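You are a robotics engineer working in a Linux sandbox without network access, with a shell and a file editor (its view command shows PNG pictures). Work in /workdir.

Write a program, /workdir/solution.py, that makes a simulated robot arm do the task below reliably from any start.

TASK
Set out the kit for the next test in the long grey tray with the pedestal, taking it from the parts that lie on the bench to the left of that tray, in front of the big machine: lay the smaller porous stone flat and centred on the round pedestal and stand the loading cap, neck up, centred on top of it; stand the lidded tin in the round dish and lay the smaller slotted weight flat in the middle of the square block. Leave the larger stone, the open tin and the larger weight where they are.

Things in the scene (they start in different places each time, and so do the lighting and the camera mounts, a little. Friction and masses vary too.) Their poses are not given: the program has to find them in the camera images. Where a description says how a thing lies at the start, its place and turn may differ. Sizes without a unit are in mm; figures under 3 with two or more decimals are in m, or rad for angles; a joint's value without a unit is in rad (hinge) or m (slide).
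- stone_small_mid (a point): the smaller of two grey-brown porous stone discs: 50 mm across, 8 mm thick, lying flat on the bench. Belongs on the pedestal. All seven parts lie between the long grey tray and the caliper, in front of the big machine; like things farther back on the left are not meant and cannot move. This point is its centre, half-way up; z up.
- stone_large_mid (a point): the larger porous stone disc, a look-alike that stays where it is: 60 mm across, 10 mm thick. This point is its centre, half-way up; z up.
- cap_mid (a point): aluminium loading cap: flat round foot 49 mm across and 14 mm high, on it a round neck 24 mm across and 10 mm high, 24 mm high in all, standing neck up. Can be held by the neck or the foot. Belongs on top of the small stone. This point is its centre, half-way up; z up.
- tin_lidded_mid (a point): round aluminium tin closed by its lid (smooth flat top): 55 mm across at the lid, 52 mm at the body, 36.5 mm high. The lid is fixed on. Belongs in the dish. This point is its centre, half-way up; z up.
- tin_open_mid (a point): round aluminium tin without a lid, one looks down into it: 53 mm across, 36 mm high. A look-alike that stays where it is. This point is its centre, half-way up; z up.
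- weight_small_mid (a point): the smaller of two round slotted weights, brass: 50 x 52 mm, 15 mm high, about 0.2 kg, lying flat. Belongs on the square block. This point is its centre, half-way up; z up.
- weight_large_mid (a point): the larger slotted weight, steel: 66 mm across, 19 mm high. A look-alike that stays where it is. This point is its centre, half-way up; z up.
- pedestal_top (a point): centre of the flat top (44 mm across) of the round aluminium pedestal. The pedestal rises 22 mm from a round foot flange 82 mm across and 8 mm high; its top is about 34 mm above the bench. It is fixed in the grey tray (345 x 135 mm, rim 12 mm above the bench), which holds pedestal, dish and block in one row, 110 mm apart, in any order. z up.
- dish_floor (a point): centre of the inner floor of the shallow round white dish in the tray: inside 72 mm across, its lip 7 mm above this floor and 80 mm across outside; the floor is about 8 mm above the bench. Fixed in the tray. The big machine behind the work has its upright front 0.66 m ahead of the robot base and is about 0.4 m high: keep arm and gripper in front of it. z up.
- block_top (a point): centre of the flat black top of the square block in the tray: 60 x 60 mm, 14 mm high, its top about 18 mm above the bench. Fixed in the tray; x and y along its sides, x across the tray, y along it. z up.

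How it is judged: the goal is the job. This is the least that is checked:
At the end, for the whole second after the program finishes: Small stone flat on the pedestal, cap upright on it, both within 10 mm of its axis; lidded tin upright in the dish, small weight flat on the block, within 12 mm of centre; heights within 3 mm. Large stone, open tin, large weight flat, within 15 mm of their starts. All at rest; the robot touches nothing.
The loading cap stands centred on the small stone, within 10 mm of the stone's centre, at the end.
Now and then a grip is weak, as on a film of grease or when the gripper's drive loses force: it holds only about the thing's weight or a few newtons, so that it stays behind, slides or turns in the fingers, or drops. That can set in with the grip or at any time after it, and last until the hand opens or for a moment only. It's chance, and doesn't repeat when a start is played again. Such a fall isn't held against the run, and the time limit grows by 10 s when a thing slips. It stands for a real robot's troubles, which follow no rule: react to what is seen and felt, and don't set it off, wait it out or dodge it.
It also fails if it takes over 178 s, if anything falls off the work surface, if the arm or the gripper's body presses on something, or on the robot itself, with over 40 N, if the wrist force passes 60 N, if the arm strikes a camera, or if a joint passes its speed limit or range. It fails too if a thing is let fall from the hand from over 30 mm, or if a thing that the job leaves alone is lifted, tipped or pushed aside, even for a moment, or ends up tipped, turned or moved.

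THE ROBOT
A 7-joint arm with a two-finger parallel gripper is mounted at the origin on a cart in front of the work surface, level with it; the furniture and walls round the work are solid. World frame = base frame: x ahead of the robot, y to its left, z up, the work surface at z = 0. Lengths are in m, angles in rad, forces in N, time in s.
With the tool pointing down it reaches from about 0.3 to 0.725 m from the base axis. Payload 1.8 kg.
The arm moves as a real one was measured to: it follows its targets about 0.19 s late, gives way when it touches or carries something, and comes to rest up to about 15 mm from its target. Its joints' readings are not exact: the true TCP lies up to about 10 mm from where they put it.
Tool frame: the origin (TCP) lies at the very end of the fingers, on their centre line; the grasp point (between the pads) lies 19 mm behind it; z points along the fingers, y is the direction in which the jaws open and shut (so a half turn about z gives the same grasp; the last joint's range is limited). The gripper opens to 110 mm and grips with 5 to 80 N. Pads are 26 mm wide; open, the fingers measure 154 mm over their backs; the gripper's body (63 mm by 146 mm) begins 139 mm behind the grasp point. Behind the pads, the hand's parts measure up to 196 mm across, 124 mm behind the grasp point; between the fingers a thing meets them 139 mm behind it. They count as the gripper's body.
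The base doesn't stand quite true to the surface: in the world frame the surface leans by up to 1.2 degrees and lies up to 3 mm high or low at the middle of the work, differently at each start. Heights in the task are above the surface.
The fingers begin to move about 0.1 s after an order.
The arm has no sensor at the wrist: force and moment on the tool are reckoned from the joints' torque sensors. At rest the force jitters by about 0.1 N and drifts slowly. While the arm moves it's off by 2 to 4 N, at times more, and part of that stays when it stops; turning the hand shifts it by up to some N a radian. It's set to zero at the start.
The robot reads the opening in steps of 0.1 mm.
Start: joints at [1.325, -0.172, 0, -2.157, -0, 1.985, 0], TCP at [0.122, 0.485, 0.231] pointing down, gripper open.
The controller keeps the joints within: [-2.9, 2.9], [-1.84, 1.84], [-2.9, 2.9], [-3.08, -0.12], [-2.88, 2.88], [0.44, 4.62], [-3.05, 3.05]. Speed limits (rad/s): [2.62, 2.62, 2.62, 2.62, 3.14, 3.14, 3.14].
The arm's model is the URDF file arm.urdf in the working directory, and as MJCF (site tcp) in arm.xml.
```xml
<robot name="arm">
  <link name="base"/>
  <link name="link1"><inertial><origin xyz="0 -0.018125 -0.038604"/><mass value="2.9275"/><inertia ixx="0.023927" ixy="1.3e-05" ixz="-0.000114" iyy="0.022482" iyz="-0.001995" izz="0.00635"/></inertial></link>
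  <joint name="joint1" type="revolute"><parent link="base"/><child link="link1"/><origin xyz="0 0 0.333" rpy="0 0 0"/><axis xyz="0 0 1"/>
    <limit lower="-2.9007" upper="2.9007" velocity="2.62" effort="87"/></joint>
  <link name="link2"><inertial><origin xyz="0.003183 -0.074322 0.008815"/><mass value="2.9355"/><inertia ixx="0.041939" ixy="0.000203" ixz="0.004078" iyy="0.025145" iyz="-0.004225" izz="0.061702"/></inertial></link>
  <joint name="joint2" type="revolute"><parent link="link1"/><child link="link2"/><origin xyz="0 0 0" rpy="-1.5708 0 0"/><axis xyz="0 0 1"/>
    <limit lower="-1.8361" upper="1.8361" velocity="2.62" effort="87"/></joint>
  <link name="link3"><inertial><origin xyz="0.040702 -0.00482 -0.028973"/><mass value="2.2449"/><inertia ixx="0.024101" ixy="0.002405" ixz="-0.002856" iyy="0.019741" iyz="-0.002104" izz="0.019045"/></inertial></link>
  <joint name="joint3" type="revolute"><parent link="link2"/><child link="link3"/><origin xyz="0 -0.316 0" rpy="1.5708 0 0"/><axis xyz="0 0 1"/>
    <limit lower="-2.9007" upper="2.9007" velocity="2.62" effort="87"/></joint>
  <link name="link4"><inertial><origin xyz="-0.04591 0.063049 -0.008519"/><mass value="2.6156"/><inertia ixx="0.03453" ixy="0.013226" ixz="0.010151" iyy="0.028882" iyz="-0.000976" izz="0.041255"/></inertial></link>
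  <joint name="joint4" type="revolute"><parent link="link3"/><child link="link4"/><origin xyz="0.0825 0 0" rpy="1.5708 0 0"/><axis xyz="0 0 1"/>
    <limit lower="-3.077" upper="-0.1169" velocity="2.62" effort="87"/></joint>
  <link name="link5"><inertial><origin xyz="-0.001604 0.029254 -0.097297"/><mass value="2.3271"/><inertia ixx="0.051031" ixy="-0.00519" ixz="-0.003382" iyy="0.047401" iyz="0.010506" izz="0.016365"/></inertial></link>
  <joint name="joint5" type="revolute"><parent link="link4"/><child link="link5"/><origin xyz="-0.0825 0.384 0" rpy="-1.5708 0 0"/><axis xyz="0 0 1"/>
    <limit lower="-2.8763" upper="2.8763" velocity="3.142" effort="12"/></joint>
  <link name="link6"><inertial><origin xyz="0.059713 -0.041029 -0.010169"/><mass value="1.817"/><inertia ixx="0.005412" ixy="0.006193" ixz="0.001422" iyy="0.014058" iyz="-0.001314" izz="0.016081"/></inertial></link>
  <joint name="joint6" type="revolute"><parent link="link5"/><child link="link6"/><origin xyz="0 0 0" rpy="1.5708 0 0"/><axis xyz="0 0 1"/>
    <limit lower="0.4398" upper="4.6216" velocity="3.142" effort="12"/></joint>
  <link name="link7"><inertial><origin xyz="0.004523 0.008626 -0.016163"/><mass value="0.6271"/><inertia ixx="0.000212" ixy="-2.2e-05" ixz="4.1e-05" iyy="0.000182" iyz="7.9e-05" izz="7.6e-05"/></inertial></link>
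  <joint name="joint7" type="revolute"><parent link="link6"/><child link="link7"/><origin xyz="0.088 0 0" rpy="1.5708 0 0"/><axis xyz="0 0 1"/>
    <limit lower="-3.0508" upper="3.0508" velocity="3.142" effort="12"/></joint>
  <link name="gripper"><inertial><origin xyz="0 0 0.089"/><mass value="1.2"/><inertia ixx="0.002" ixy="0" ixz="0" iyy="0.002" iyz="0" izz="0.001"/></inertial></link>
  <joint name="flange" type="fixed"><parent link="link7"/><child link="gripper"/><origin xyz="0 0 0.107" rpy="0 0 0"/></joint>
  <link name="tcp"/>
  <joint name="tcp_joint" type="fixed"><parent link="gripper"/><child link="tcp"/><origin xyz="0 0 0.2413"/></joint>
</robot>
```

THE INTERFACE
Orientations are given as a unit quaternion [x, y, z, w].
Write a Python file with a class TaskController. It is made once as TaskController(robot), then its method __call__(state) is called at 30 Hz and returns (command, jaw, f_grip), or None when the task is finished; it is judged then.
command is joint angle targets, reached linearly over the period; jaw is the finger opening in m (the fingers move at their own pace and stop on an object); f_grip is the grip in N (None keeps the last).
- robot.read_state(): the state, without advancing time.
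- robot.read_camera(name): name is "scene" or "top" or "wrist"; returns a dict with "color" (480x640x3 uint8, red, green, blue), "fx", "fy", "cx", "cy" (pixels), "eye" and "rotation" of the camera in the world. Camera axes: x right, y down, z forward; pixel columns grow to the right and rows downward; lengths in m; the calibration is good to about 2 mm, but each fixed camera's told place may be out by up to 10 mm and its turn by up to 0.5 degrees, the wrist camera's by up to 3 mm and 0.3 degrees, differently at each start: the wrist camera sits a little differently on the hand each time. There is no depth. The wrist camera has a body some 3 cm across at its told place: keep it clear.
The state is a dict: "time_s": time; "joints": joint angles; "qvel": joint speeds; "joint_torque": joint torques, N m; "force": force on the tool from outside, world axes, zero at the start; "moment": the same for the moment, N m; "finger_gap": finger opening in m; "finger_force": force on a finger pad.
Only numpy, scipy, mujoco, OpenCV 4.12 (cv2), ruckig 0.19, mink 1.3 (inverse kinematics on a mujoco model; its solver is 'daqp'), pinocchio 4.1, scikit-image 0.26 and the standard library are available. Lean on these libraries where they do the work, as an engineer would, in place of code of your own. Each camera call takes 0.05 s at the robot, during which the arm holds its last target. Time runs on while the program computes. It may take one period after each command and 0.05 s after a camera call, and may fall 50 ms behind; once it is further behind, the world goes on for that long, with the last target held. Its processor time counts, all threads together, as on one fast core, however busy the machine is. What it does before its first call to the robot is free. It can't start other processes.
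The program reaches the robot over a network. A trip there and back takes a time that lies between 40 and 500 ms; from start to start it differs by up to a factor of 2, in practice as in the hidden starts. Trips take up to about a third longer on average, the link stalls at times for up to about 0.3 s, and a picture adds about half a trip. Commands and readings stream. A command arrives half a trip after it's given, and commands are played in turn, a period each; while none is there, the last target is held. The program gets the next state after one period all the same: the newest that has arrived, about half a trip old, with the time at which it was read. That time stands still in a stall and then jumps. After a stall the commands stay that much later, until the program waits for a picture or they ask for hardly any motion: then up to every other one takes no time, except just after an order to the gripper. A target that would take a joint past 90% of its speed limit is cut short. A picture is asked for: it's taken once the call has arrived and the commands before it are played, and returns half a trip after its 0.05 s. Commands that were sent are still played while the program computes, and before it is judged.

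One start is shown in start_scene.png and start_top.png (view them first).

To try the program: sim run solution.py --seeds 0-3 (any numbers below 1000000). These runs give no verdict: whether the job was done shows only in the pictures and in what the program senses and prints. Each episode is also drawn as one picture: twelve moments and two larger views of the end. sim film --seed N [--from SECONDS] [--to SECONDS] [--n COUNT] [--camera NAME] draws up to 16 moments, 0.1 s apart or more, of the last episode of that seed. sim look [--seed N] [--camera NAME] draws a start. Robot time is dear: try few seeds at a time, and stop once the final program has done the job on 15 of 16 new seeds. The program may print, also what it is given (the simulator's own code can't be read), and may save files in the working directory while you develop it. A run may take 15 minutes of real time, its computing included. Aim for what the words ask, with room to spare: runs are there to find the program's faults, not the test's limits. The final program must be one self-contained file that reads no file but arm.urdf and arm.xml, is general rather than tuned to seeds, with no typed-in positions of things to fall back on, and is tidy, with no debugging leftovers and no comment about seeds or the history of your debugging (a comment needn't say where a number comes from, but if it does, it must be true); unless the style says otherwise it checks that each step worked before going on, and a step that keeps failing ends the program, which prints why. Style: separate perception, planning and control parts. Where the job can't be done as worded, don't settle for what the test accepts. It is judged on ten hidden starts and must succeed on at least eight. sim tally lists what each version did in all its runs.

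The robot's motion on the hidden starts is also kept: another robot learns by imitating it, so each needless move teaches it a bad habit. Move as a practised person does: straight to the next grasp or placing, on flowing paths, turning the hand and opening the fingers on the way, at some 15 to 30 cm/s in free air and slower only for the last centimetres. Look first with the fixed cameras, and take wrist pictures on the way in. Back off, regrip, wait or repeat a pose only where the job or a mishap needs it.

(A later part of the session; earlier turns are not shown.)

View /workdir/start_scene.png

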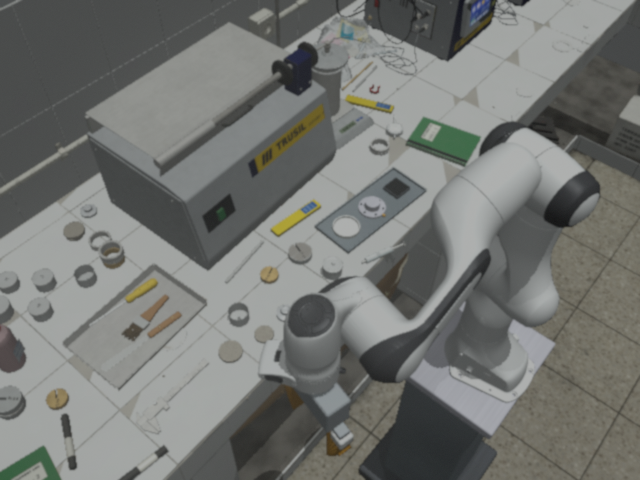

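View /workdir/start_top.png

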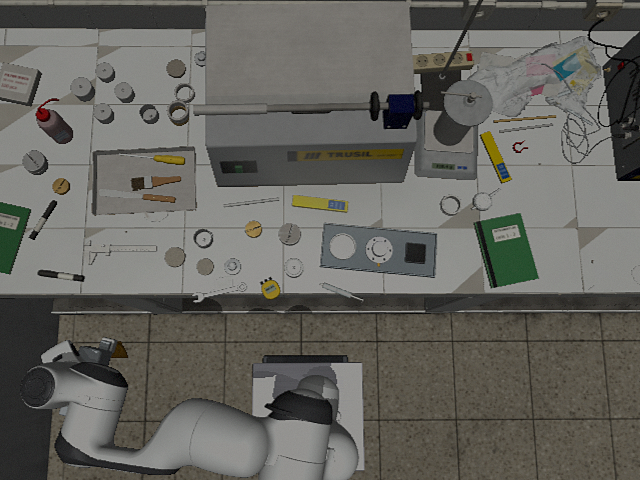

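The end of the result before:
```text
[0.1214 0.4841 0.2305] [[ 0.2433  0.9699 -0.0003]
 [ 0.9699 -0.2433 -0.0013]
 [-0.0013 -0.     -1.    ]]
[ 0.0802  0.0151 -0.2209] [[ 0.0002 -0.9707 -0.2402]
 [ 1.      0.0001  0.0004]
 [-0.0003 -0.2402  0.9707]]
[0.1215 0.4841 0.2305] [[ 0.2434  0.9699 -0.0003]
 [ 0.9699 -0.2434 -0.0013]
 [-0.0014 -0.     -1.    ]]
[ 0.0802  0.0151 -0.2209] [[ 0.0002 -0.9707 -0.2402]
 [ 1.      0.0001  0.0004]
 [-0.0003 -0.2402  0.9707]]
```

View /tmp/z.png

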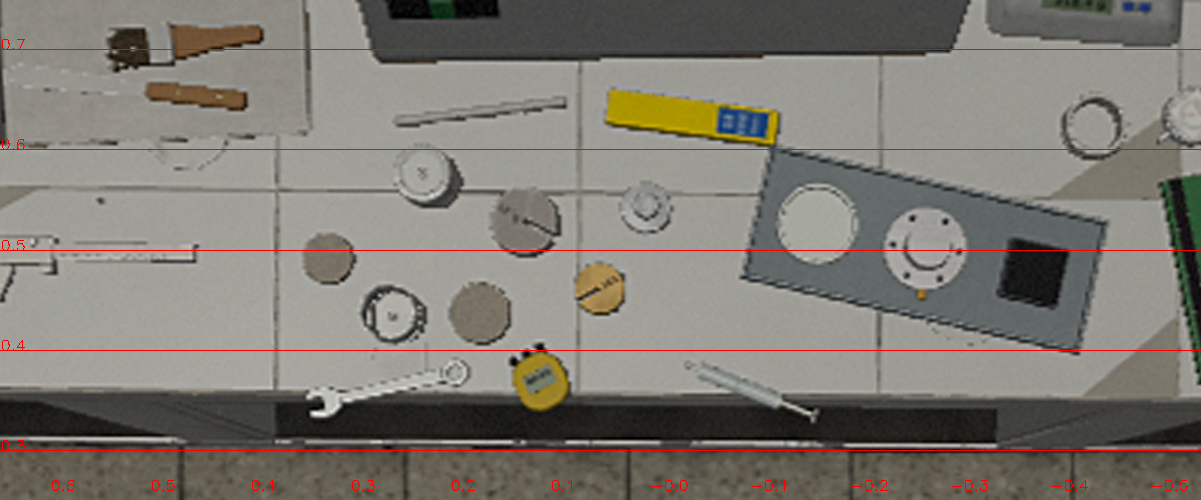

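```bash
cd /workdir; cat > dev/probe1.py <<'E'
import numpy as np, pickle, time, os, mujoco
from scipy.spatial.transform import Rotation as Ro
m=mujoco.MjModel.from_xml_path('arm.xml');d=mujoco.MjData(m)
def fk(q):
    d.qpos[:]=q;mujoco.mj_kinematics(m,d);mujoco.mj_comPos(m,d)
    return d.site_xpos[0].copy(),d.site_xmat[0].reshape(3,3).copy()
def Rd(y): return np.array([[np.cos(y),np.sin(y),0],[np.sin(y),-np.cos(y),0],[0,0,-1]])
def ik(q,p,y):
    q=q.copy()
    for i in range(5):
        pp,R=fk(q);J=np.zeros((6,7));mujoco.mj_jacSite(m,d,J[:3],J[3:],0)
        e=np.r_[p-pp,Ro.from_matrix(Rd(y)@R.T).as_rotvec()]
        J[:,2]=0
        q+=np.linalg.lstsq(J,e,rcond=None)[0]
    return q
class TaskController:
    def __init__(s, robot):
        s.r=robot;s.g=s.run();s.log=[];s.pics=[];s.jaw=.11
    def move(s,p,y,T):
        a=s.x.copy();b=np.r_[p,y];n=int(T*30)
        for i in range(1,n+1):
            u=i/n;u=u**3*(10-15*u+6*u*u);s.x=a+(b-a)*u
            s.q=ik(s.q,s.x[:3],s.x[3]);yield
    def wait(s,T):
        for i in range(int(T*30)): yield
    def pic(s,n='wrist'):
        c=s.r.read_camera(n);c['name']=n;c['st']=s.r.read_state();c['i']=len(s.log);s.pics.append(c)
    def run(s):
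        s.q=s.st['joints'].copy();p,R=fk(s.q);s.x=np.r_[p,np.arctan2(R[1,0],R[0,0])]
        s.pic('top');s.pic('scene');s.pic()
        yield from s.move([.44,.22,.16],1.0,2.2);s.pic()
        yield from s.wait(1);s.pic()
        yield from s.move([.48,.2,.07],1.57,1.5);s.pic()
        s.jaw=.07
        yield from s.wait(1);s.pic()
        yield from s.move([.48,.2,.06],1.57,1.)
        yield from s.wait(.7)
        yield from s.move([.485,.2,.06],1.57,.5)
        yield from s.wait(.7)
        yield from s.move([.485,.205,.06],1.57,.5)
        yield from s.wait(.7)
        s.jaw=.05
        yield from s.move([.48,-.2,.09],-1.2,2.5);s.pic()
        yield from s.wait(1);s.pic()
        s.jaw=0
        yield from s.move([.48,-.22,.09],0,1.5)
        yield from s.wait(1);s.pic();s.pic('scene')
    def __call__(s, st):
        s.st=st
        try: next(s.g)
        except StopIteration:
            pickle.dump((s.log,s.pics),open('data/p1_%d.pkl'%time.time_ns(),'wb'));return None
        s.log.append((st,s.q.copy(),s.x.copy(),s.jaw))
        return s.q,s.jaw,20
E
sim run dev/probe1.py --seeds 0-1; ls data pics; python -c "import matplotlib"
```

```text
seed 0: ran (21.19 s)
  peaks (forces smoothed over 0.04 s; joint_speed as a share of its limit): {'wrist_N': 1.05, 'joint_speed': 0.47}
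seed 1: ran (20.06 s)
  peaks (forces smoothed over 0.04 s; joint_speed as a share of its limit): {'wrist_N': 1.03, 'joint_speed': 0.47}
seed 0 drawn, picture: /workdir/pics/film_4_0.png
seed 1 drawn, picture: /workdir/pics/film_4_1.png
2 run
data:
p0_1799213390351544028.pkl
p0_1799213391190216768.pkl
p1_1799213467066786376.pkl
p1_1799213467179357609.pkl

pics:
film_4_0.png
film_4_1.png
look_1.png
look_2.png
look_3.png
look_4.png
Traceback (most recent call last):
  File "<string>", line 1, in <module>
    import matplotlib
ModuleNotFoundError: No module named 'matplotlib'
```

```bash
cd /workdir; cat > dev/b.py <<'E'
import numpy as np,pickle,glob,sys,cv2
sys.path.insert(0,'dev')
from probe1 import *
np.set_printoptions(precision=1,suppress=True,linewidth=200)
for k,f in enumerate(sorted(glob.glob('data/p1*'))):
    log,pics=pickle.load(open(f,'rb'))
    for i,(st,q,x,j) in enumerate(log):
        if i%(6 if k==0 else 20)==0:
            p,R=fk(st['joints'])
            print(i,'%.2f'%st['time_s'],x[:3]*1e3,'err',(p-x[:3])*1e3,'dq',(st['joints']-q)*1e3,'F',st['force'],'%.1f'%(st['finger_gap']*1e3))
    ims=[]
    for c in pics:
        if c['name']=='wrist':
            p,R=fk(c['st']['joints']);print(c['i'],c['st']['time_s'],R.T@(c['eye']-p)*1e3)
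            ims.append(c['color'][...,::-1])
    ims=ims[1:7]
    cv2.imwrite('/tmp/z%d.png'%k,np.vstack([np.hstack(ims[:3]),np.hstack(ims[3:6])]))
E
python dev/b.py
```

View /tmp/z0.png

View /workdir/pics/film_4_0.png

```text
0 0.00 [121.4 484.1 230.5] err [-0.  0.  0.] dq [ 0.   1.4 -0.   1.8  0.  -1.8  0. ] F [0. 0. 0.] 110.6
6 0.92 [124.7 481.4 229.8] err [-3.2  2.7  0.7] dq [ 7.6  6.3 -0.   8.9  0.  -3.9  4.3] F [-0.1 -0.   0. ] 110.6
12 1.11 [139.2 469.4 226.6] err [-17.8  14.2   3.4] dq [ 42.3  27.5  -0.   38.6   0.  -13.5  24.3] F [-0.2 -0.1  0.2] 110.0
18 1.30 [168.4 445.1 220.1] err [-43.7  35.7   7.8] dq [107.9  64.5  -0.   89.2   0.  -31.5  68. ] F [-0.6  0.8  1.6] 110.0
24 1.52 [211.1 409.7 210.7] err [-69.5  58.   11.5] dq [182.   95.6  -0.3 132.3   0.  -56.2 124.8] F [-0.8  0.6  1.5] 110.0
30 1.72 [262.7 367.  199.2] err [-88.6  75.8  16.3] dq [249.9  87.6  -3.6 136.5   0.  -74.9 170.7] F [0.  1.  0.2] 110.0
36 1.93 [316.6 322.3 187.3] err [-97.4  84.2  19.5] dq [288.1  38.9  -6.9  96.2   0.  -83.4 196.6] F [0.1 1.1 1.3] 110.0
42 2.12 [365.8 281.5 176.4] err [-96.3  82.3  19.9] dq [286.4 -23.9 -10.2  34.8   0.  -82.6 193.2] F [ 0.3 -0.3 -0.7] 110.0
48 2.32 [404.4 249.5 167.9] err [-82.5  66.5  17.9] dq [234.3 -75.5 -12.4 -24.8   0.  -68.6 155.4] F [-0.9  1.4 -0.6] 110.0
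54 2.52 [428.7 229.4 162.5] err [-62.   43.4  14.9] dq [159.5 -95.7 -12.7 -57.5   0.  -47.5 104.9] F [-0.7  1.1 -0.3] 110.0
60 2.72 [438.8 221.  160.3] err [-39.7  18.4   6.3] dq [ 85.2 -77.2 -12.7 -63.9   0.  -21.   57.7] F [-0.4  1.2 -1.4] 110.0
66 2.92 [440. 220. 160.] err [-19.3   0.8   0.2] dq [ 31.3 -41.5 -12.7 -42.6   0.   -7.9  25.2] F [-1.2  0.5 -1.2] 110.0
72 3.39 [440. 220. 160.] err [-7.8 -4.8 -2.4] dq [  9.6 -14.  -11.9 -19.6   0.   -5.1  12.8] F [-1.5  1.6  0.2] 110.0
78 3.58 [440. 220. 160.] err [-7.7 -4.6 -2.3] dq [  9.6 -14.  -11.7 -19.3   0.   -5.1  12.8] F [-1.4  1.7  0.1] 110.0
84 3.79 [440. 220. 160.] err [-7.7 -4.6 -2.3] dq [  9.6 -14.  -11.7 -19.3   0.   -5.1  12.8] F [-1.4  1.8  0.1] 110.0
90 3.99 [440. 220. 160.] err [-7.7 -4.6 -2.3] dq [  9.6 -14.  -11.7 -19.3   0.   -5.1  12.8] F [-1.4  1.7  0.1] 110.0
96 4.18 [440. 220. 160.] err [-7.7 -4.6 -2.3] dq [  9.6 -14.1 -11.7 -19.3   0.   -5.1  12.9] F [-1.4  1.7  0.1] 110.0
102 4.63 [441.2 219.4 157.4] err [-8.9 -4.   0.4] dq [ 11.7 -19.6 -11.7 -18.2   0.  -11.8  31.7] F [-1.4  1.8 -0. ] 110.0
108 4.85 [445.9 217.  146.6] err [-13.7  -1.6  11.1] dq [ 20.3 -42.5 -11.7 -14.3   0.  -38.6 107.2] F [-1.3  1.7  0.2] 110.0
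114 5.04 [454.3 212.9 127.9] err [-21.    2.7  28.1] dq [ 34.4 -80.2 -11.7 -10.2   0.  -79.7 216.4] F [-1.3  1.7  1. ] 110.0
120 5.25 [464.1 207.9 105.7] err [-24.8   6.   41. ] dq [  43.  -109.3  -11.7   -9.8    0.  -107.2  291. ] F [-0.6  2.9  1.7] 110.0
126 5.45 [472.9 203.6  86. ] err [-23.9   6.1  42.4] dq [  41.7 -113.8  -11.7  -13.5    0.  -108.1  297.7] F [-0.6  0.1  1.8] 110.0
132 5.65 [478.3 200.8  73.8] err [-19.5   3.3  31.5] dq [ 32.7 -90.3 -11.7 -17.8   0.  -82.3 232. ] F [-0.9  1.1 -0.4] 110.0
138 5.86 [480.  200.   70.1] err [-13.7  -1.2  13.6] dq [ 20.2 -49.1 -11.7 -19.3   0.  -42.3 122.6] F [ 0.2 -0.1  0.1] 110.0
144 6.36 [480. 200.  70.] err [-8.7 -4.4 -1.6] dq [ 10.7 -12.3 -11.7 -17.8   0.   -8.   17. ] F [-1.3  1.9 -0.1] 110.0
150 6.55 [480. 200.  70.] err [-8.1 -4.1 -1.1] dq [ 10.7 -12.3 -11.7 -16.6   0.   -8.   15.1] F [-0.9  1.9 -0.1] 95.8
156 6.75 [480. 200.  70.] err [-8.1 -4.1 -1.1] dq [ 10.7 -12.3 -11.7 -16.5   0.   -8.   14.7] F [-0.9  2.  -0.1] 70.4
162 6.95 [480. 200.  70.] err [-8.1 -4.1 -1.1] dq [ 10.7 -12.3 -11.7 -16.5   0.   -8.   14.7] F [-0.9  2.1 -0.1] 70.0
168 7.15 [480. 200.  70.] err [-8.1 -4.1 -1.1] dq [ 10.7 -12.3 -11.7 -16.5   0.   -8.   14.7] F [-0.8  2.  -0. ] 70.0
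174 7.62 [480.  200.   69.8] err [-8.1 -4.1 -0.9] dq [ 10.7 -12.6 -11.7 -16.4   0.   -8.5  14.7] F [-1.   2.1 -0.1] 70.0
180 7.81 [480.  200.   67.9] err [-8.1 -4.1  1. ] dq [ 10.7 -16.1 -11.7 -15.1   0.  -13.2  14.7] F [-0.9  2.  -0.1] 70.0
186 8.02 [480.  200.   64.4] err [-8.1 -4.1  4.5] dq [ 10.7 -22.5 -11.7 -12.8   0.  -22.   14.7] F [-0.9  1.9  0.1] 70.0
192 8.21 [480.  200.   61.2] err [-7.8 -4.   6.8] dq [ 10.7 -26.2 -11.7 -10.8   0.  -27.3  14.7] F [-0.7  2.2  0.3] 70.0
198 8.41 [480. 200.  60.] err [-7.3 -3.8  4.8] dq [ 10.7 -21.1 -11.7 -10.1   0.  -23.2  14.7] F [-0.9  2.   0.5] 70.0
204 8.59 [480. 200.  60.] err [-7.  -3.7  1.7] dq [ 10.7 -13.9 -11.7 -10.1   0.  -16.9  14.7] F [-0.9  1.8  0.6] 70.0
210 8.82 [480. 200.  60.] err [-6.9 -3.7  0.1] dq [ 10.7 -10.3 -11.7 -10.1   0.  -13.8  14.7] F [-1.1  1.9  0.8] 70.0
216 9.01 [480. 200.  60.] err [-6.9 -3.7  0.1] dq [ 10.7 -10.2 -11.7 -10.1   0.  -13.6  14.7] F [-1.2  2.   0.8] 70.0
222 9.20 [480. 200.  60.] err [-6.9 -3.7  0.1] dq [ 10.7 -10.3 -11.7 -10.1   0.  -13.5  14.7] F [-1.1  2.   0.7] 70.0
228 9.38 [482.2 200.   60. ] err [-9.  -3.7  0.1] dq [ 12.3 -15.4 -11.7 -17.1   0.  -11.6  16.3] F [-1.2  1.9  0.7] 70.0
234 9.61 [484.9 200.   60. ] err [-11.7  -3.7   0.1] dq [ 14.3 -21.9 -11.7 -25.9   0.   -9.2  18.2] F [-1.1  2.   0.8] 70.0
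240 9.80 [485. 200.  60.] err [-11.3  -3.8   0.1] dq [ 13.8 -21.6 -11.7 -25.6   0.   -8.4  17.3] F [-1.7  1.9  1.1] 70.0
246 10.01 [485. 200.  60.] err [-9.3 -4.1  0.2] dq [ 11.8 -18.1 -11.7 -21.    0.   -8.4  15.5] F [-1.6  1.6  0.3] 70.0
252 10.20 [485. 200.  60.] err [-8.8 -4.1 -0.1] dq [ 11.5 -16.2 -11.7 -19.3   0.   -8.4  15.1] F [-1.3  1.5  0.5] 70.0
258 10.39 [485. 200.  60.] err [-8.8 -4.1 -0.2] dq [ 11.4 -15.9 -11.7 -19.1   0.   -8.4  15.1] F [-1.4  1.5  0.4] 70.0
264 10.61 [485.  202.2  60. ] err [-8.7 -6.2 -0.2] dq [  7.6 -18.  -11.7 -22.    0.   -7.6  11.3] F [-1.2  1.6  0.5] 70.0
270 10.82 [485.  204.9  60. ] err [-8.7 -8.9 -0.1] dq [  2.8 -20.7 -11.7 -25.5   0.   -6.6   6.5] F [-1.2  1.5  0.5] 70.0
276 11.01 [485. 205.  60.] err [-8.2 -7.9  0. ] dq [  2.7 -19.4 -10.1 -23.5   0.   -6.6   6.3] F [-0.7  1.5  0.3] 70.0
282 11.19 [485. 205.  60.] err [-7.8 -6.1 -0. ] dq [  2.7 -17.2  -7.4 -20.7   0.   -6.6   6.3] F [-0.4  1.8  0.1] 70.0
288 11.42 [485. 205.  60.] err [-7.7 -5.8 -0.2] dq [  2.7 -16.   -7.  -19.7   0.   -6.6   6.3] F [-0.4  1.2 -0. ] 70.0
294 11.61 [485. 205.  60.] err [-7.6 -5.8 -0.2] dq [  2.7 -15.9  -7.  -19.6   0.   -6.6   6.3] F [-0.4  1.2 -0. ] 70.0
300 11.80 [485.  202.2  60.2] err [-7.6 -3.  -0.4] dq [  7.6 -12.6  -7.  -15.7   0.   -7.2  -8.2] F [-0.4  1.1 -0.1] 70.0
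306 12.01 [484.8 189.   61.2] err [-7.4 10.2 -1.4] dq [ 30.8   2.3  -7.    1.4   0.   -9.5 -74.8] F [-0.3  1.1 -0. ] 51.7
312 12.22 [484.5 161.6  63.2] err [-6.2 35.4 -3.4] dq [  76.2   30.9   -7.    33.6    0.   -13.  -202.4] F [-0.3  2.2 -0.2] 50.0
318 12.38 [484.  120.   66.3] err [-1.9 67.3 -6.6] dq [ 134.9   68.4   -7.    72.9    0.   -15.  -352.7] F [-0.1  1.6  0.1] 50.0
324 12.61 [483.3  67.   70.2] err [  3.6  89.6 -12.3] dq [ 180.7   97.6   -7.    93.3    0.   -12.5 -457.7] F [-0.1  3.1  1.4] 50.0
330 12.79 [482.6   7.6  74.6] err [  5.6 109.1 -15.3] dq [ 226.5   95.4   -7.4   79.6    0.    -4.2 -557.2] F [-1.6  1.2 -0.7] 50.0
336 13.01 [481.8 -52.4  79.1] err [  6.8 109.4 -14.4] dq [ 233.3   59.3   -8.8   34.1    0.     8.9 -571.9] F [-0.7 -1.8  1.2] 50.0
342 13.20 [ 481.2 -106.8   83.1] err [  6.9 105.2 -13.3] dq [ 225.4   19.1  -10.3  -14.9    0.    24.8 -568.1] F [-3.9  1.   0.9] 50.0
348 13.41 [ 480.6 -150.6   86.3] err [  4.8  86.1 -12.3] dq [ 182.7  -14.6  -11.2  -55.9    0.    40.6 -491.8] F [-3.1  0.5  0.9] 50.0
354 13.61 [ 480.2 -180.5   88.6] err [ -0.7  63.2 -11.1] dq [ 131.1  -36.8  -11.5  -82.     0.    51.1 -385.1] F [-3.8  2.  -1. ] 50.0
360 13.81 [ 480.1 -195.8   89.7] err [-4.2 37.8 -5. ] dq [  78.2  -46.9  -11.5  -78.1    0.    43.7 -253.9] F [-2.5  3.1 -1. ] 50.0
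366 14.01 [ 480.  -199.9   90. ] err [-5.1 15.1 -1.6] dq [  35.   -36.4  -11.5  -55.4    0.    33.3 -129.8] F [-3.5  3.6 -0.5] 50.0
372 14.47 [ 480. -200.   90.] err [-3.9 -0.6 -2.6] dq [  7.8 -12.9 -11.5 -27.3   0.   24.9 -22.8] F [-4.3  4.8 -0.3] 50.0
378 14.69 [ 480. -200.   90.] err [-3.8 -0.6 -2.6] dq [  7.8 -12.6 -11.5 -26.7   0.   24.3 -19.3] F [-4.2  5.  -0.4] 50.0
384 14.89 [ 480. -200.   90.] err [-3.8 -0.6 -2.5] dq [  7.8 -12.6 -11.5 -26.6   0.   24.2 -18.8] F [-4.2  5.1 -0.4] 50.0
390 15.08 [ 480. -200.   90.] err [-3.9 -0.6 -2.5] dq [  7.8 -12.6 -11.5 -26.6   0.   24.2 -18.7] F [-4.2  5.  -0.3] 50.0
396 15.29 [ 480. -200.   90.] err [-3.8 -0.6 -2.5] dq [  7.8 -12.6 -11.5 -26.6   0.   24.2 -18.7] F [-4.2  5.  -0.3] 50.0
402 15.76 [ 480.  -200.1   90. ] err [-3.9 -0.5 -2.5] dq [  8.  -12.7 -11.5 -26.8   0.   24.2 -11.1] F [-4.3  5.  -0.3] 50.0
408 15.97 [ 480.  -201.5   90. ] err [-3.9  1.  -2.5] dq [ 10.5 -14.2 -11.5 -28.7   0.   24.6  75.7] F [-4.3  5.1 -0.3] 38.5
414 16.18 [ 480.  -204.9   90. ] err [-3.7  4.6 -2.5] dq [ 16.4 -17.7 -10.8 -33.1   0.   25.6 277.5] F [-4.5  4.9 -0.2] 0.7
420 16.38 [ 480.  -209.6   90. ] err [-3.1  9.2 -2.2] dq [ 24.4 -22.  -10.3 -38.    0.   26.6 465.8] F [-4.7  3.7 -0.3] 0.4
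426 16.57 [ 480.  -214.4   90. ] err [-2.9 11.5 -2.1] dq [ 28.4 -24.5 -10.3 -41.    0.   27.6 561.8] F [-4.7  4.   0.3] 0.4
432 16.77 [ 480. -218.   90.] err [-3.   9.9 -2. ] dq [ 25.3 -23.9 -10.3 -40.1   0.   27.8 503.2] F [-4.2  2.2 -0.1] 0.4
438 16.98 [ 480.  -219.8   90. ] err [-3.1  6.4 -2. ] dq [ 19.1 -20.6 -10.3 -36.    0.   27.2 329.1] F [-4.8  1.4 -0. ] 0.4
444 17.18 [ 480. -220.   90.] err [-3.   3.  -2.1] dq [ 13.4 -16.4 -10.3 -30.8   0.   26.3 132.4] F [-3.9  2.9  0.7] 0.4
450 17.37 [ 480. -220.   90.] err [-2.7  1.7 -2.2] dq [ 11.3 -14.2 -10.3 -28.2   0.   25.8  45.1] F [-2.8  2.  -0.2] 0.4
456 17.52 [ 480. -220.   90.] err [-2.6  1.6 -2.2] dq [ 11.2 -13.6 -10.3 -27.5   0.   25.6  23.9] F [-2.9  1.8  0. ] 0.4
462 17.77 [ 480. -220.   90.] err [-2.6  1.6 -2.2] dq [ 11.2 -13.5 -10.3 -27.4   0.   25.4  16.7] F [-3.1  2.3  0. ] 0.4
468 17.98 [ 480. -220.   90.] err [-2.6  1.6 -2.2] dq [ 11.2 -13.5 -10.3 -27.4   0.   25.4  16. ] F [-3.1  2.3  0.2] 0.4
0 0.7167 [  80.2   15.1 -220.9]
66 3.1833 [  79.4   13.2 -221.4]
96 4.4417 [  80.2   15.1 -220.9]
141 6.25 [  80.1   15.6 -222.4]
171 7.5083 [  80.2   15.1 -220.9]
369 14.3833 [  79.3   14.3 -221.3]
399 15.675 [  80.2   15.1 -220.9]
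474 18.45 [  80.2   15.1 -220.9]
0 0.00 [121.5 484.  230.5] err [-0.  0.  0.] dq [ 0.   1.4 -0.   1.8  0.  -1.8 -0. ] F [0. 0. 0.] 110.6
20 1.63 [181.3 434.4 217.2] err [-56.8  46.5  10.7] dq [142.   78.2  -0.  110.6   0.  -39.2  88.5] F [-0.1  0.6  0.1] 110.0
40 2.29 [350.3 294.3 179.8] err [-120.2  103.4   24.7] dq [354.9   8.   -8.3  79.9   0.  -97.9 238.7] F [-2.3  2.2 -0.9] 110.0
60 2.98 [438.8 221.  160.3] err [-49.2  28.    9.6] dq [113.4 -90.6 -12.6 -68.7   0.  -29.3  75.1] F [ 1.9  0.5 -0.9] 110.0
80 4.03 [440. 220. 160.] err [-7.7 -4.6 -2.3] dq [  9.5 -14.1 -11.7 -19.4   0.   -5.1  12.8] F [-0.5  0.  -0.7] 110.0
100 5.07 [440.5 219.8 159. ] err [-8.2 -4.4 -1.2] dq [ 10.4 -16.3 -11.7 -18.9   0.   -7.7  20.3] F [-0.5 -0.  -0.7] 110.0
120 5.72 [464.1 207.9 105.7] err [-27.9   7.   45.9] dq [  47.7 -121.8  -11.7   -9.8    0.  -120.3  331.9] F [ 0.5 -0.8 -0.1] 110.0
140 6.39 [480. 200.  70.] err [-14.5  -0.6  15.9] dq [ 21.7 -54.6 -11.7 -19.4   0.  -47.3 136.9] F [ 0.   0.5 -1.1] 110.0
160 7.45 [480. 200.  70.] err [-8.1 -4.1 -1.1] dq [ 10.7 -12.3 -11.7 -16.6   0.   -8.   14.7] F [-2.5  1.9 -0.8] 70.3
180 8.52 [480.  200.   67.9] err [-8.1 -4.1  1. ] dq [ 10.7 -16.1 -11.7 -15.1   0.  -13.2  14.7] F [-2.5  2.  -0.8] 70.0
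200 9.19 [480. 200.  60.] err [-7.3 -3.8  4.8] dq [ 10.7 -21.2 -11.7 -10.1   0.  -23.2  14.7] F [-2.8  1.  -0.2] 70.0
220 9.84 [480. 200.  60.] err [-6.9 -3.7  0.1] dq [ 10.7 -10.3 -11.7 -10.1   0.  -13.5  14.7] F [-2.4  0.7 -0.3] 70.0
240 10.52 [485. 200.  60.] err [-11.5  -3.7   0.1] dq [ 14.1 -22.  -11.7 -26.2   0.   -8.5  17.7] F [-2.6  1.  -0.4] 70.0
260 11.19 [485.  200.3  60. ] err [-8.8 -4.3 -0.2] dq [ 10.9 -16.2 -11.7 -19.5   0.   -8.3  14.6] F [-2.5  0.9  0. ] 70.0
280 11.86 [485. 205.  60.] err [-8.  -7.   0.1] dq [  2.7 -18.4  -8.7 -22.2   0.   -6.6   6.4] F [-2.   0.8 -0.4] 70.0
300 12.52 [485.  202.2  60.2] err [-7.6 -3.  -0.4] dq [  7.6 -12.6  -7.  -15.8  -0.   -7.1  -8.2] F [-1.4  0.7 -0.7] 70.0
320 13.18 [483.7 103.4  67.5] err [-0.9 81.6 -7.9] dq [ 162.7   81.    -7.    85.1    0.   -14.7 -421.3] F [-1.2  1.7  0.3] 50.0
340 13.86 [481.4 -89.7  81.8] err [  7.2 129.1 -15.6] dq [ 274.1   41.8   -9.3    7.9    0.    19.4 -671.3] F [ 1.7 -0.4  1. ] 50.0
360 14.49 [ 480.1 -195.8   89.7] err [-2.6 58.3 -9. ] dq [ 118.3  -49.3  -11.6  -92.4    0.    52.2 -359.7] F [ 2.  -7.1 -0.4] 50.0
380 15.54 [ 480. -200.   90.] err [-3.9 -0.6 -2.5] dq [  7.8 -12.6 -11.5 -26.7   0.   24.2 -19.1] F [-0.5 -8.  -0.3] 50.0
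400 16.62 [ 480. -200.   90.] err [-3.9 -0.6 -2.5] dq [  7.8 -12.7 -11.5 -26.7   0.   24.2 -17.7] F [-0.4 -7.9 -0.3] 50.0
420 17.27 [ 480.  -209.6   90. ] err [-3.3  9.5 -2.3] dq [ 24.7 -22.5 -10.2 -38.9   0.   26.8 521.3] F [-0.2 -8.3 -1.2] 0.4
440 17.93 [ 480.  -219.9   90. ] err [-3.1  6.9 -2. ] dq [ 20.1 -21.2 -10.2 -36.8   0.   27.4 369.4] F [ 2.3 -4.1 -1.5] 0.4
460 18.60 [ 480. -220.   90.] err [-2.6  1.6 -2.2] dq [ 11.2 -13.6 -10.2 -27.4   0.   25.5  19.2] F [ 3.2 -4.5 -0.4] 0.4
0 0.9583 [  80.2   15.1 -220.9]
66 3.5667 [  79.    13.  -221.4]
96 4.9333 [  80.2   15.1 -220.9]
141 6.825 [  80.1   15.7 -222.4]
171 8.225 [  80.2   15.1 -220.9]
369 15.1917 [  79.1   14.1 -221.4]
399 16.5833 [  80.2   15.1 -220.9]
474 19.4417 [  80.2   15.1 -220.9]
```

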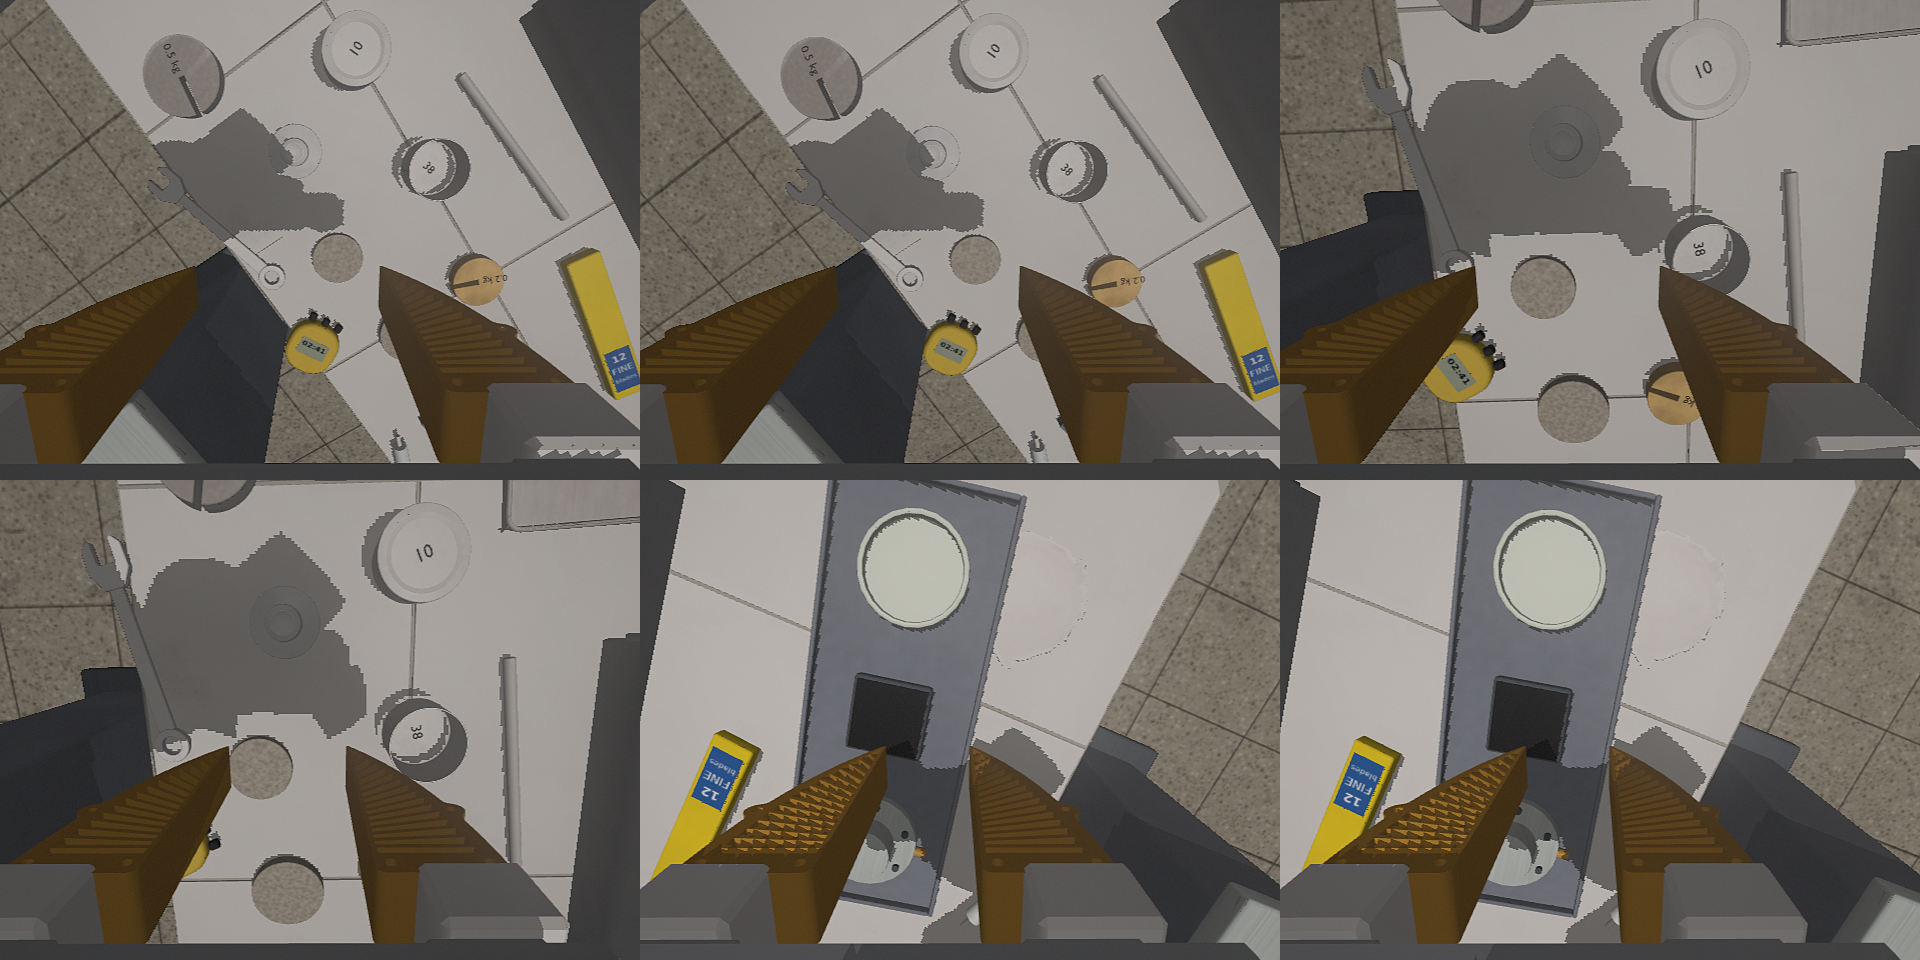

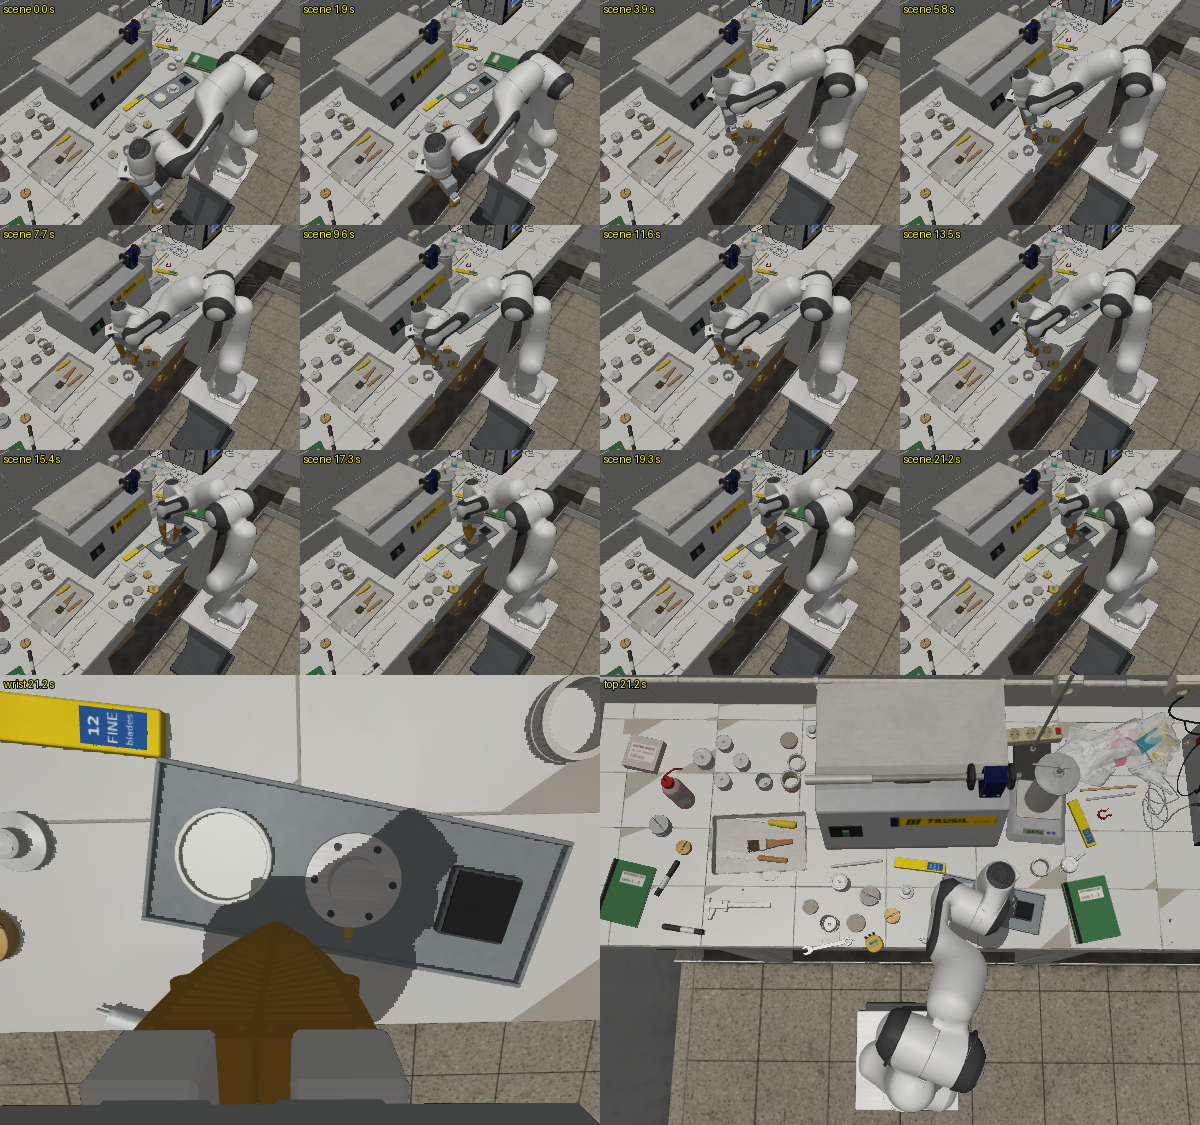

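```bash
cd /workdir; mkdir -p looks; time (for s in $(seq 100 179); do f=$(sim look --seed $s --camera top | sed 's/picture: //'); mv $f looks/top_$s.png; done); ls looks | wc -l
cat > dev/reg.py <<'E'
import numpy as np,pickle,glob,cv2
from scipy.spatial.transform import Rotation as Ro
o=pickle.load(open(sorted(glob.glob('data/p0*'))[1],'rb'));c=o['top'];Rc=Ro.from_quat(c['rotation']).as_matrix()
K=np.array([[c['fx'],0,c['cx']],[0,c['fy'],c['cy']],[0,0,1]])
sift=cv2.SIFT_create(contrastThreshold=0.02);g=cv2.cvtColor(c['color'],cv2.COLOR_RGB2GRAY)
mask=np.zeros_like(g);mask[40:300]=255;mask[:190,195:500]=0;mask[:180,560:]=0
k0,d0=sift.detectAndCompute(g,mask)
uv=np.array([k.pt for k in k0]);r=np.c_[(uv-K[:2,2])/K[0,0],np.ones(len(uv))]@Rc.T
P=c['eye']+r*((0.01-c['eye'][2])/r[:,2:])
out={}
from scipy.optimize import least_squares
for f in sorted(glob.glob('looks/top_*.png')):
    im=cv2.imread(f);k1,d1=sift.detectAndCompute(cv2.cvtColor(im,cv2.COLOR_BGR2GRAY),None)
    ms=[a for a,b in cv2.BFMatcher().knnMatch(d0,d1,k=2) if a.distance<.75*b.distance]
    A=P[[a.queryIdx for a in ms]];B=np.array([k1[a.trainIdx].pt for a in ms])
    _,inl=cv2.findHomography(A[:,:2],B,cv2.RANSAC,1.5);A=A[inl.ravel()>0];B=B[inl.ravel()>0]
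    def res(x):
        q=(A-c['eye']-x[:3])@(Ro.from_rotvec(x[3:]).as_matrix()@Rc)
        return np.r_[(q[:,:2]/q[:,2:]*K[0,0]+K[:2,2]-B).ravel(),x[:3]*20]
    x=least_squares(res,np.zeros(6)).x
    out[int(f[10:-4])]=dict(c,color=im[...,::-1].copy(),eye=c['eye']+x[:3],rotation=(Ro.from_rotvec(x[3:])*Ro.from_quat(c['rotation'])).as_quat())
pickle.dump(out,open('data/tops.pkl','wb'))
ims=[]
for s,c in out.items():
    Rc=Ro.from_quat(c['rotation']).as_matrix()
    X,Y=np.meshgrid(np.arange(.68,.34,-.0015),np.arange(.47,-.49,-.0015),indexing='ij');q=(np.stack([X,Y,0*X],-1)-c['eye'])@Rc
    ims.append(cv2.remap(c['color'][...,::-1],(c['fx']*q[...,0]/q[...,2]+c['cx']).astype('f4'),(c['fy']*q[...,1]/q[...,2]+c['cy']).astype('f4'),cv2.INTER_CUBIC))
for k in range(2): cv2.imwrite('/tmp/z%d.png'%k,np.vstack([np.hstack(ims[k*18+i*3:k*18+i*3+3]) for i in range(6)]))
E
python dev/reg.py
```

View /tmp/z0.png

```bash
cd /workdir; cat > dev/fit.py <<'E'
import numpy as np,pickle,glob,sys
sys.path.insert(0,'dev')
from probe1 import *
from scipy.optimize import least_squares
from scipy.signal import savgol_filter
np.set_printoptions(precision=3,suppress=True,linewidth=200)
for f in sorted(glob.glob('data/p1*')):
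    log,pics=pickle.load(open(f,'rb'))
    t=np.array([l[0]['time_s'] for l in log]);Q=np.array([l[0]['joints'] for l in log]);V=np.array([l[0]['qvel'] for l in log]);U=np.array([l[1] for l in log])
    cuts=sorted(set([c['i'] for c in pics]))
    # issue times
    ti=np.zeros(len(t))
    for a,b in zip(cuts[:-1],cuts[1:]):
        k=np.arange(a,b);ti[a:b]=np.percentile((t[a:b]-(k-a)/30)[2:],80)+(k-a)/30
    tt,ix=np.unique(t,return_index=True)
    T=np.arange(tt[1],tt[-1],1/30)
    from scipy.interpolate import CubicSpline
    q=CubicSpline(tt,Q[ix])(T);v=savgol_filter(q,7,3,1,1/30,axis=0);a=savgol_filter(q,9,3,2,1/30,axis=0)
    Js=[];Ma=[]
    for i in range(len(T)):
        d.qpos[:]=q[i];d.qvel[:]=v[i];d.qacc[:]=a[i];m.opt.gravity[:]=0;mujoco.mj_inverse(m,d);Ma.append(d.qfrc_inverse.copy())
        J=np.zeros((6,7));mujoco.mj_jac(m,d,J[:3],J[3:],d.xpos[-1],m.nbody-1);Js.append(J)
    Js=np.array(Js);Ma=np.array(Ma)
    mv=np.abs(v)>0.02
    def res(x,Kx):
        u=np.stack([np.interp(T-x[0],ti,U[:,j]) for j in range(7)],1)
        K=np.diag([40,30,50,25,35,25,10])+np.einsum('nij,i,nik->njk',Js,np.repeat([Kx,15],3),Js)
        D=np.diag([4,6,5,5,3,2,1])+np.einsum('nij,i,nik->njk',Js,np.repeat([37,2],3),Js)
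        tau=np.einsum('nij,nj->ni',K,u-q)-np.einsum('nij,nj->ni',D,v)-Ma
        return (tau-x[1:8]*np.sign(v)-x[8:15]*v-x[15:22])[mv]
    for Kx in (200,400,750):
        r=least_squares(res,np.r_[.15,np.zeros(21)],args=(Kx,),loss='soft_l1',f_scale=.1)
        print(Kx,r.cost,np.std(r.fun),r.x[0],r.x[1:8],r.x[8:15],r.x[15:])
E
python dev/fit.py
```

```text
80

real	2m35.771s
user	0m1.860s
sys	0m0.463s
```

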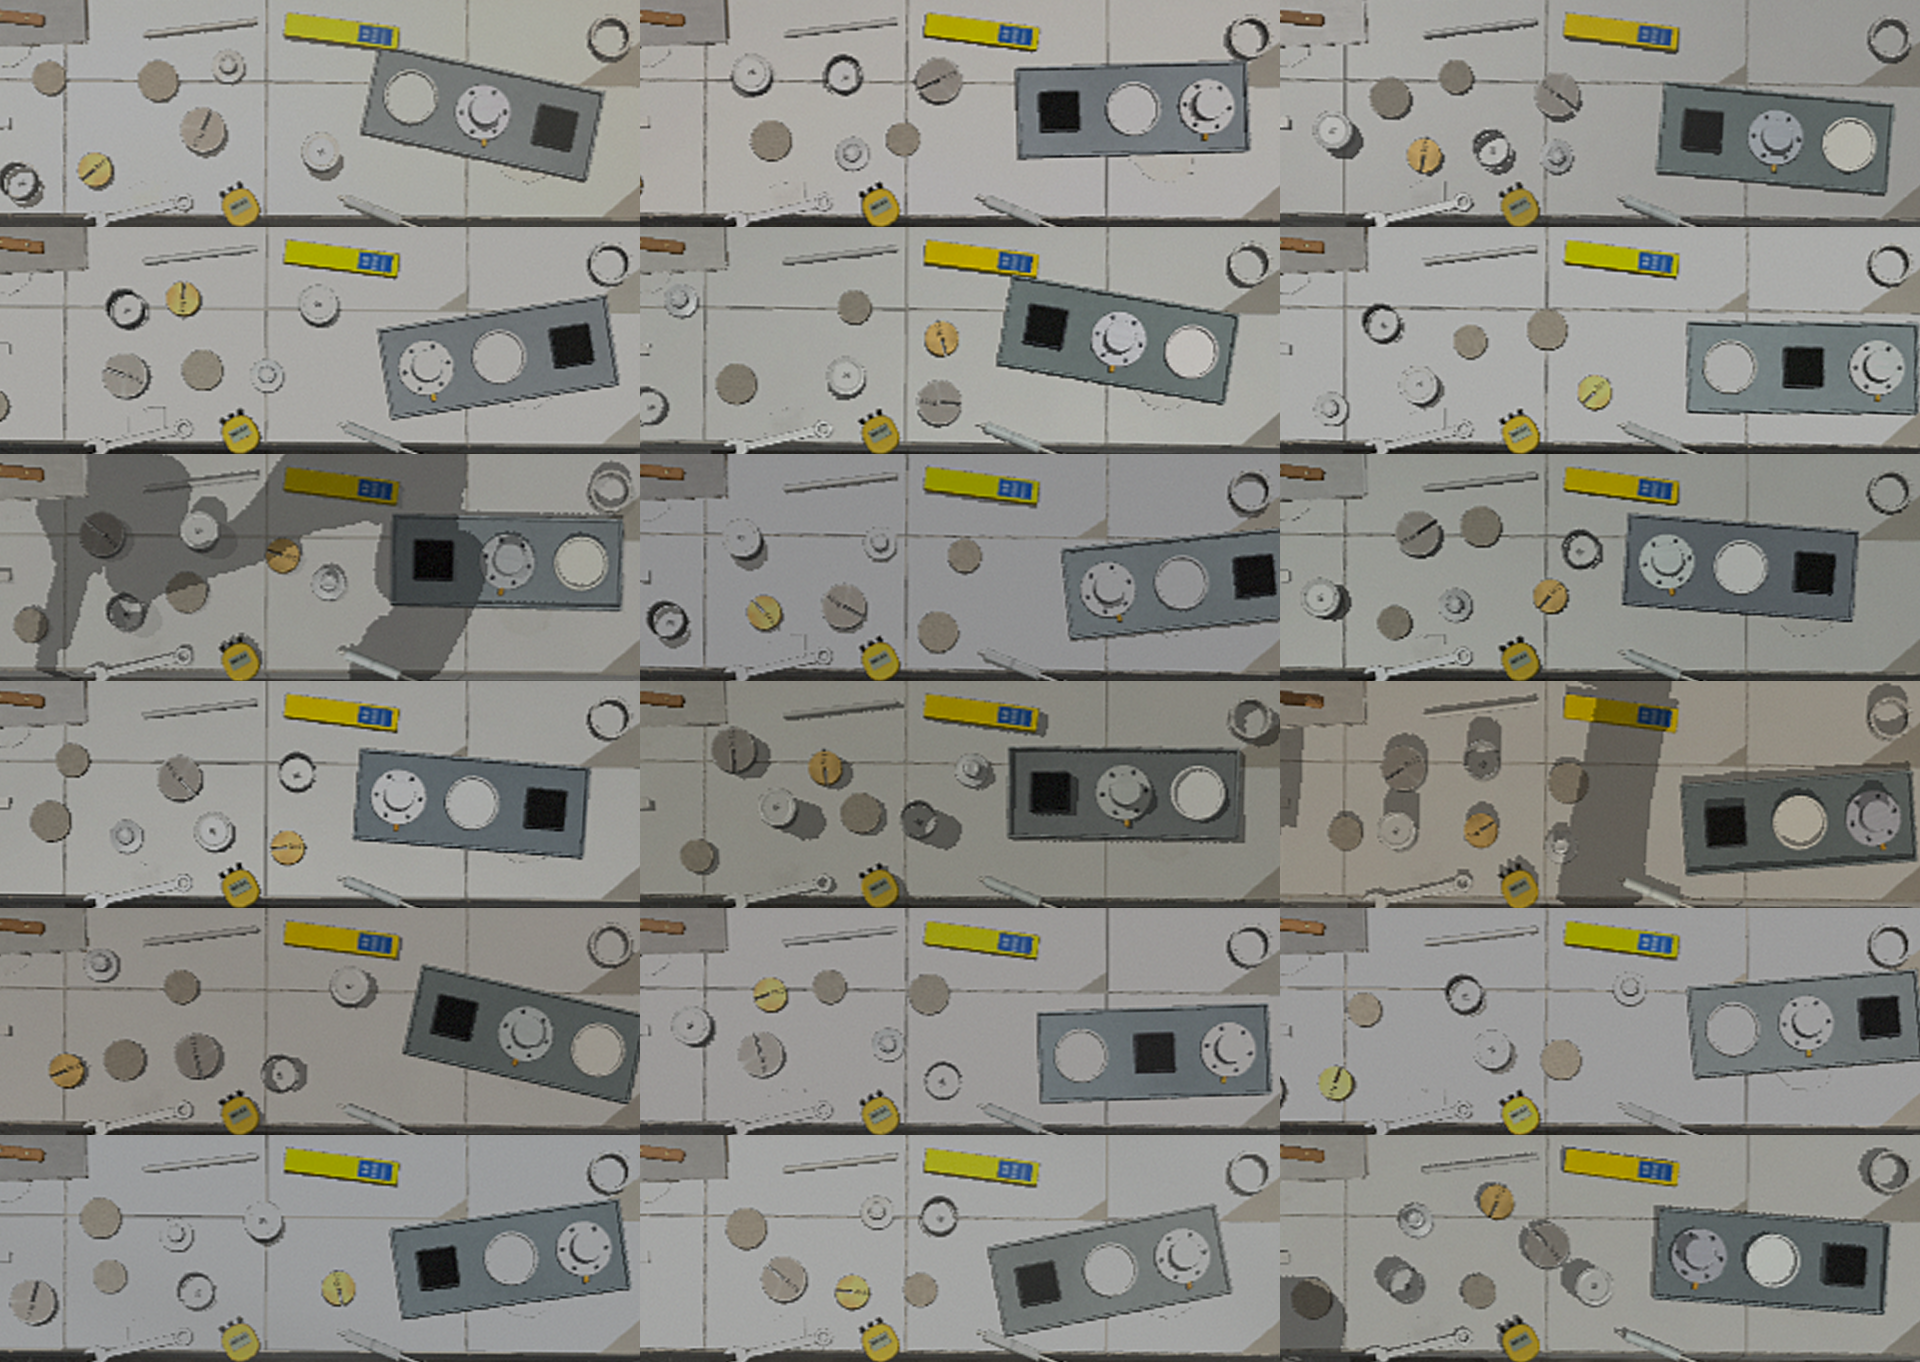

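```text
200 9.457295439194064 0.2505793550956336 0.2398004922751702 [-4.591  1.098 -1.883  0.52   6.177  0.648  0.445] [-1.158 -2.934  6.768 -1.378  0.31   1.641  0.64 ] [-4.737 -0.714  0.538  0.61  -0.    -0.027  0.129]
400 3.2851750131113095 0.1424836595747827 0.2563386413212597 [-27.683   0.926   0.695   0.802  27.539   0.592   0.439] [  1.591   1.599 -23.114   0.957   0.338   0.553   0.209] [-28.011  -0.801   0.118   0.874   0.      0.152   0.051]
750 14.112107882403965 0.3364692799918621 0.27951542892901915 [  51.925    0.679  -22.27     1.21  -137.131    0.501    0.472] [  4.458   8.802 -83.376   4.092 -24.044  -0.915  -0.453] [ 51.546  -1.109 -26.745   1.395   0.      0.439  -0.029]
200 9.02632812180484 0.2292202961843683 0.3070623518683874 [ 65.959   1.082 -52.763   0.621 196.636   0.643   0.384] [ 0.015 -2.313 57.867 -1.14  10.496  1.848  0.857] [ 65.803  -0.705 -49.336   0.506  -0.     -0.026   0.129]
400 5.5197618829753665 0.19546735387837005 0.32602802119869234 [ -8.152   0.909   6.14    0.815 -21.329   0.586   0.405] [  3.003   2.301 -14.349   1.674   7.056   0.701   0.388] [-8.442 -0.795  4.659  0.835  0.     0.156  0.054]
750 19.785991995198522 0.46399875202076846 0.34977371952366343 [-227.678    0.643  -13.536    1.186  153.162    0.499    0.46 ] [   6.291    9.784 -108.667    5.404 -111.103   -0.887   -0.307] [-228.111   -1.079  -21.173    1.359   -0.       0.45    -0.019]
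```

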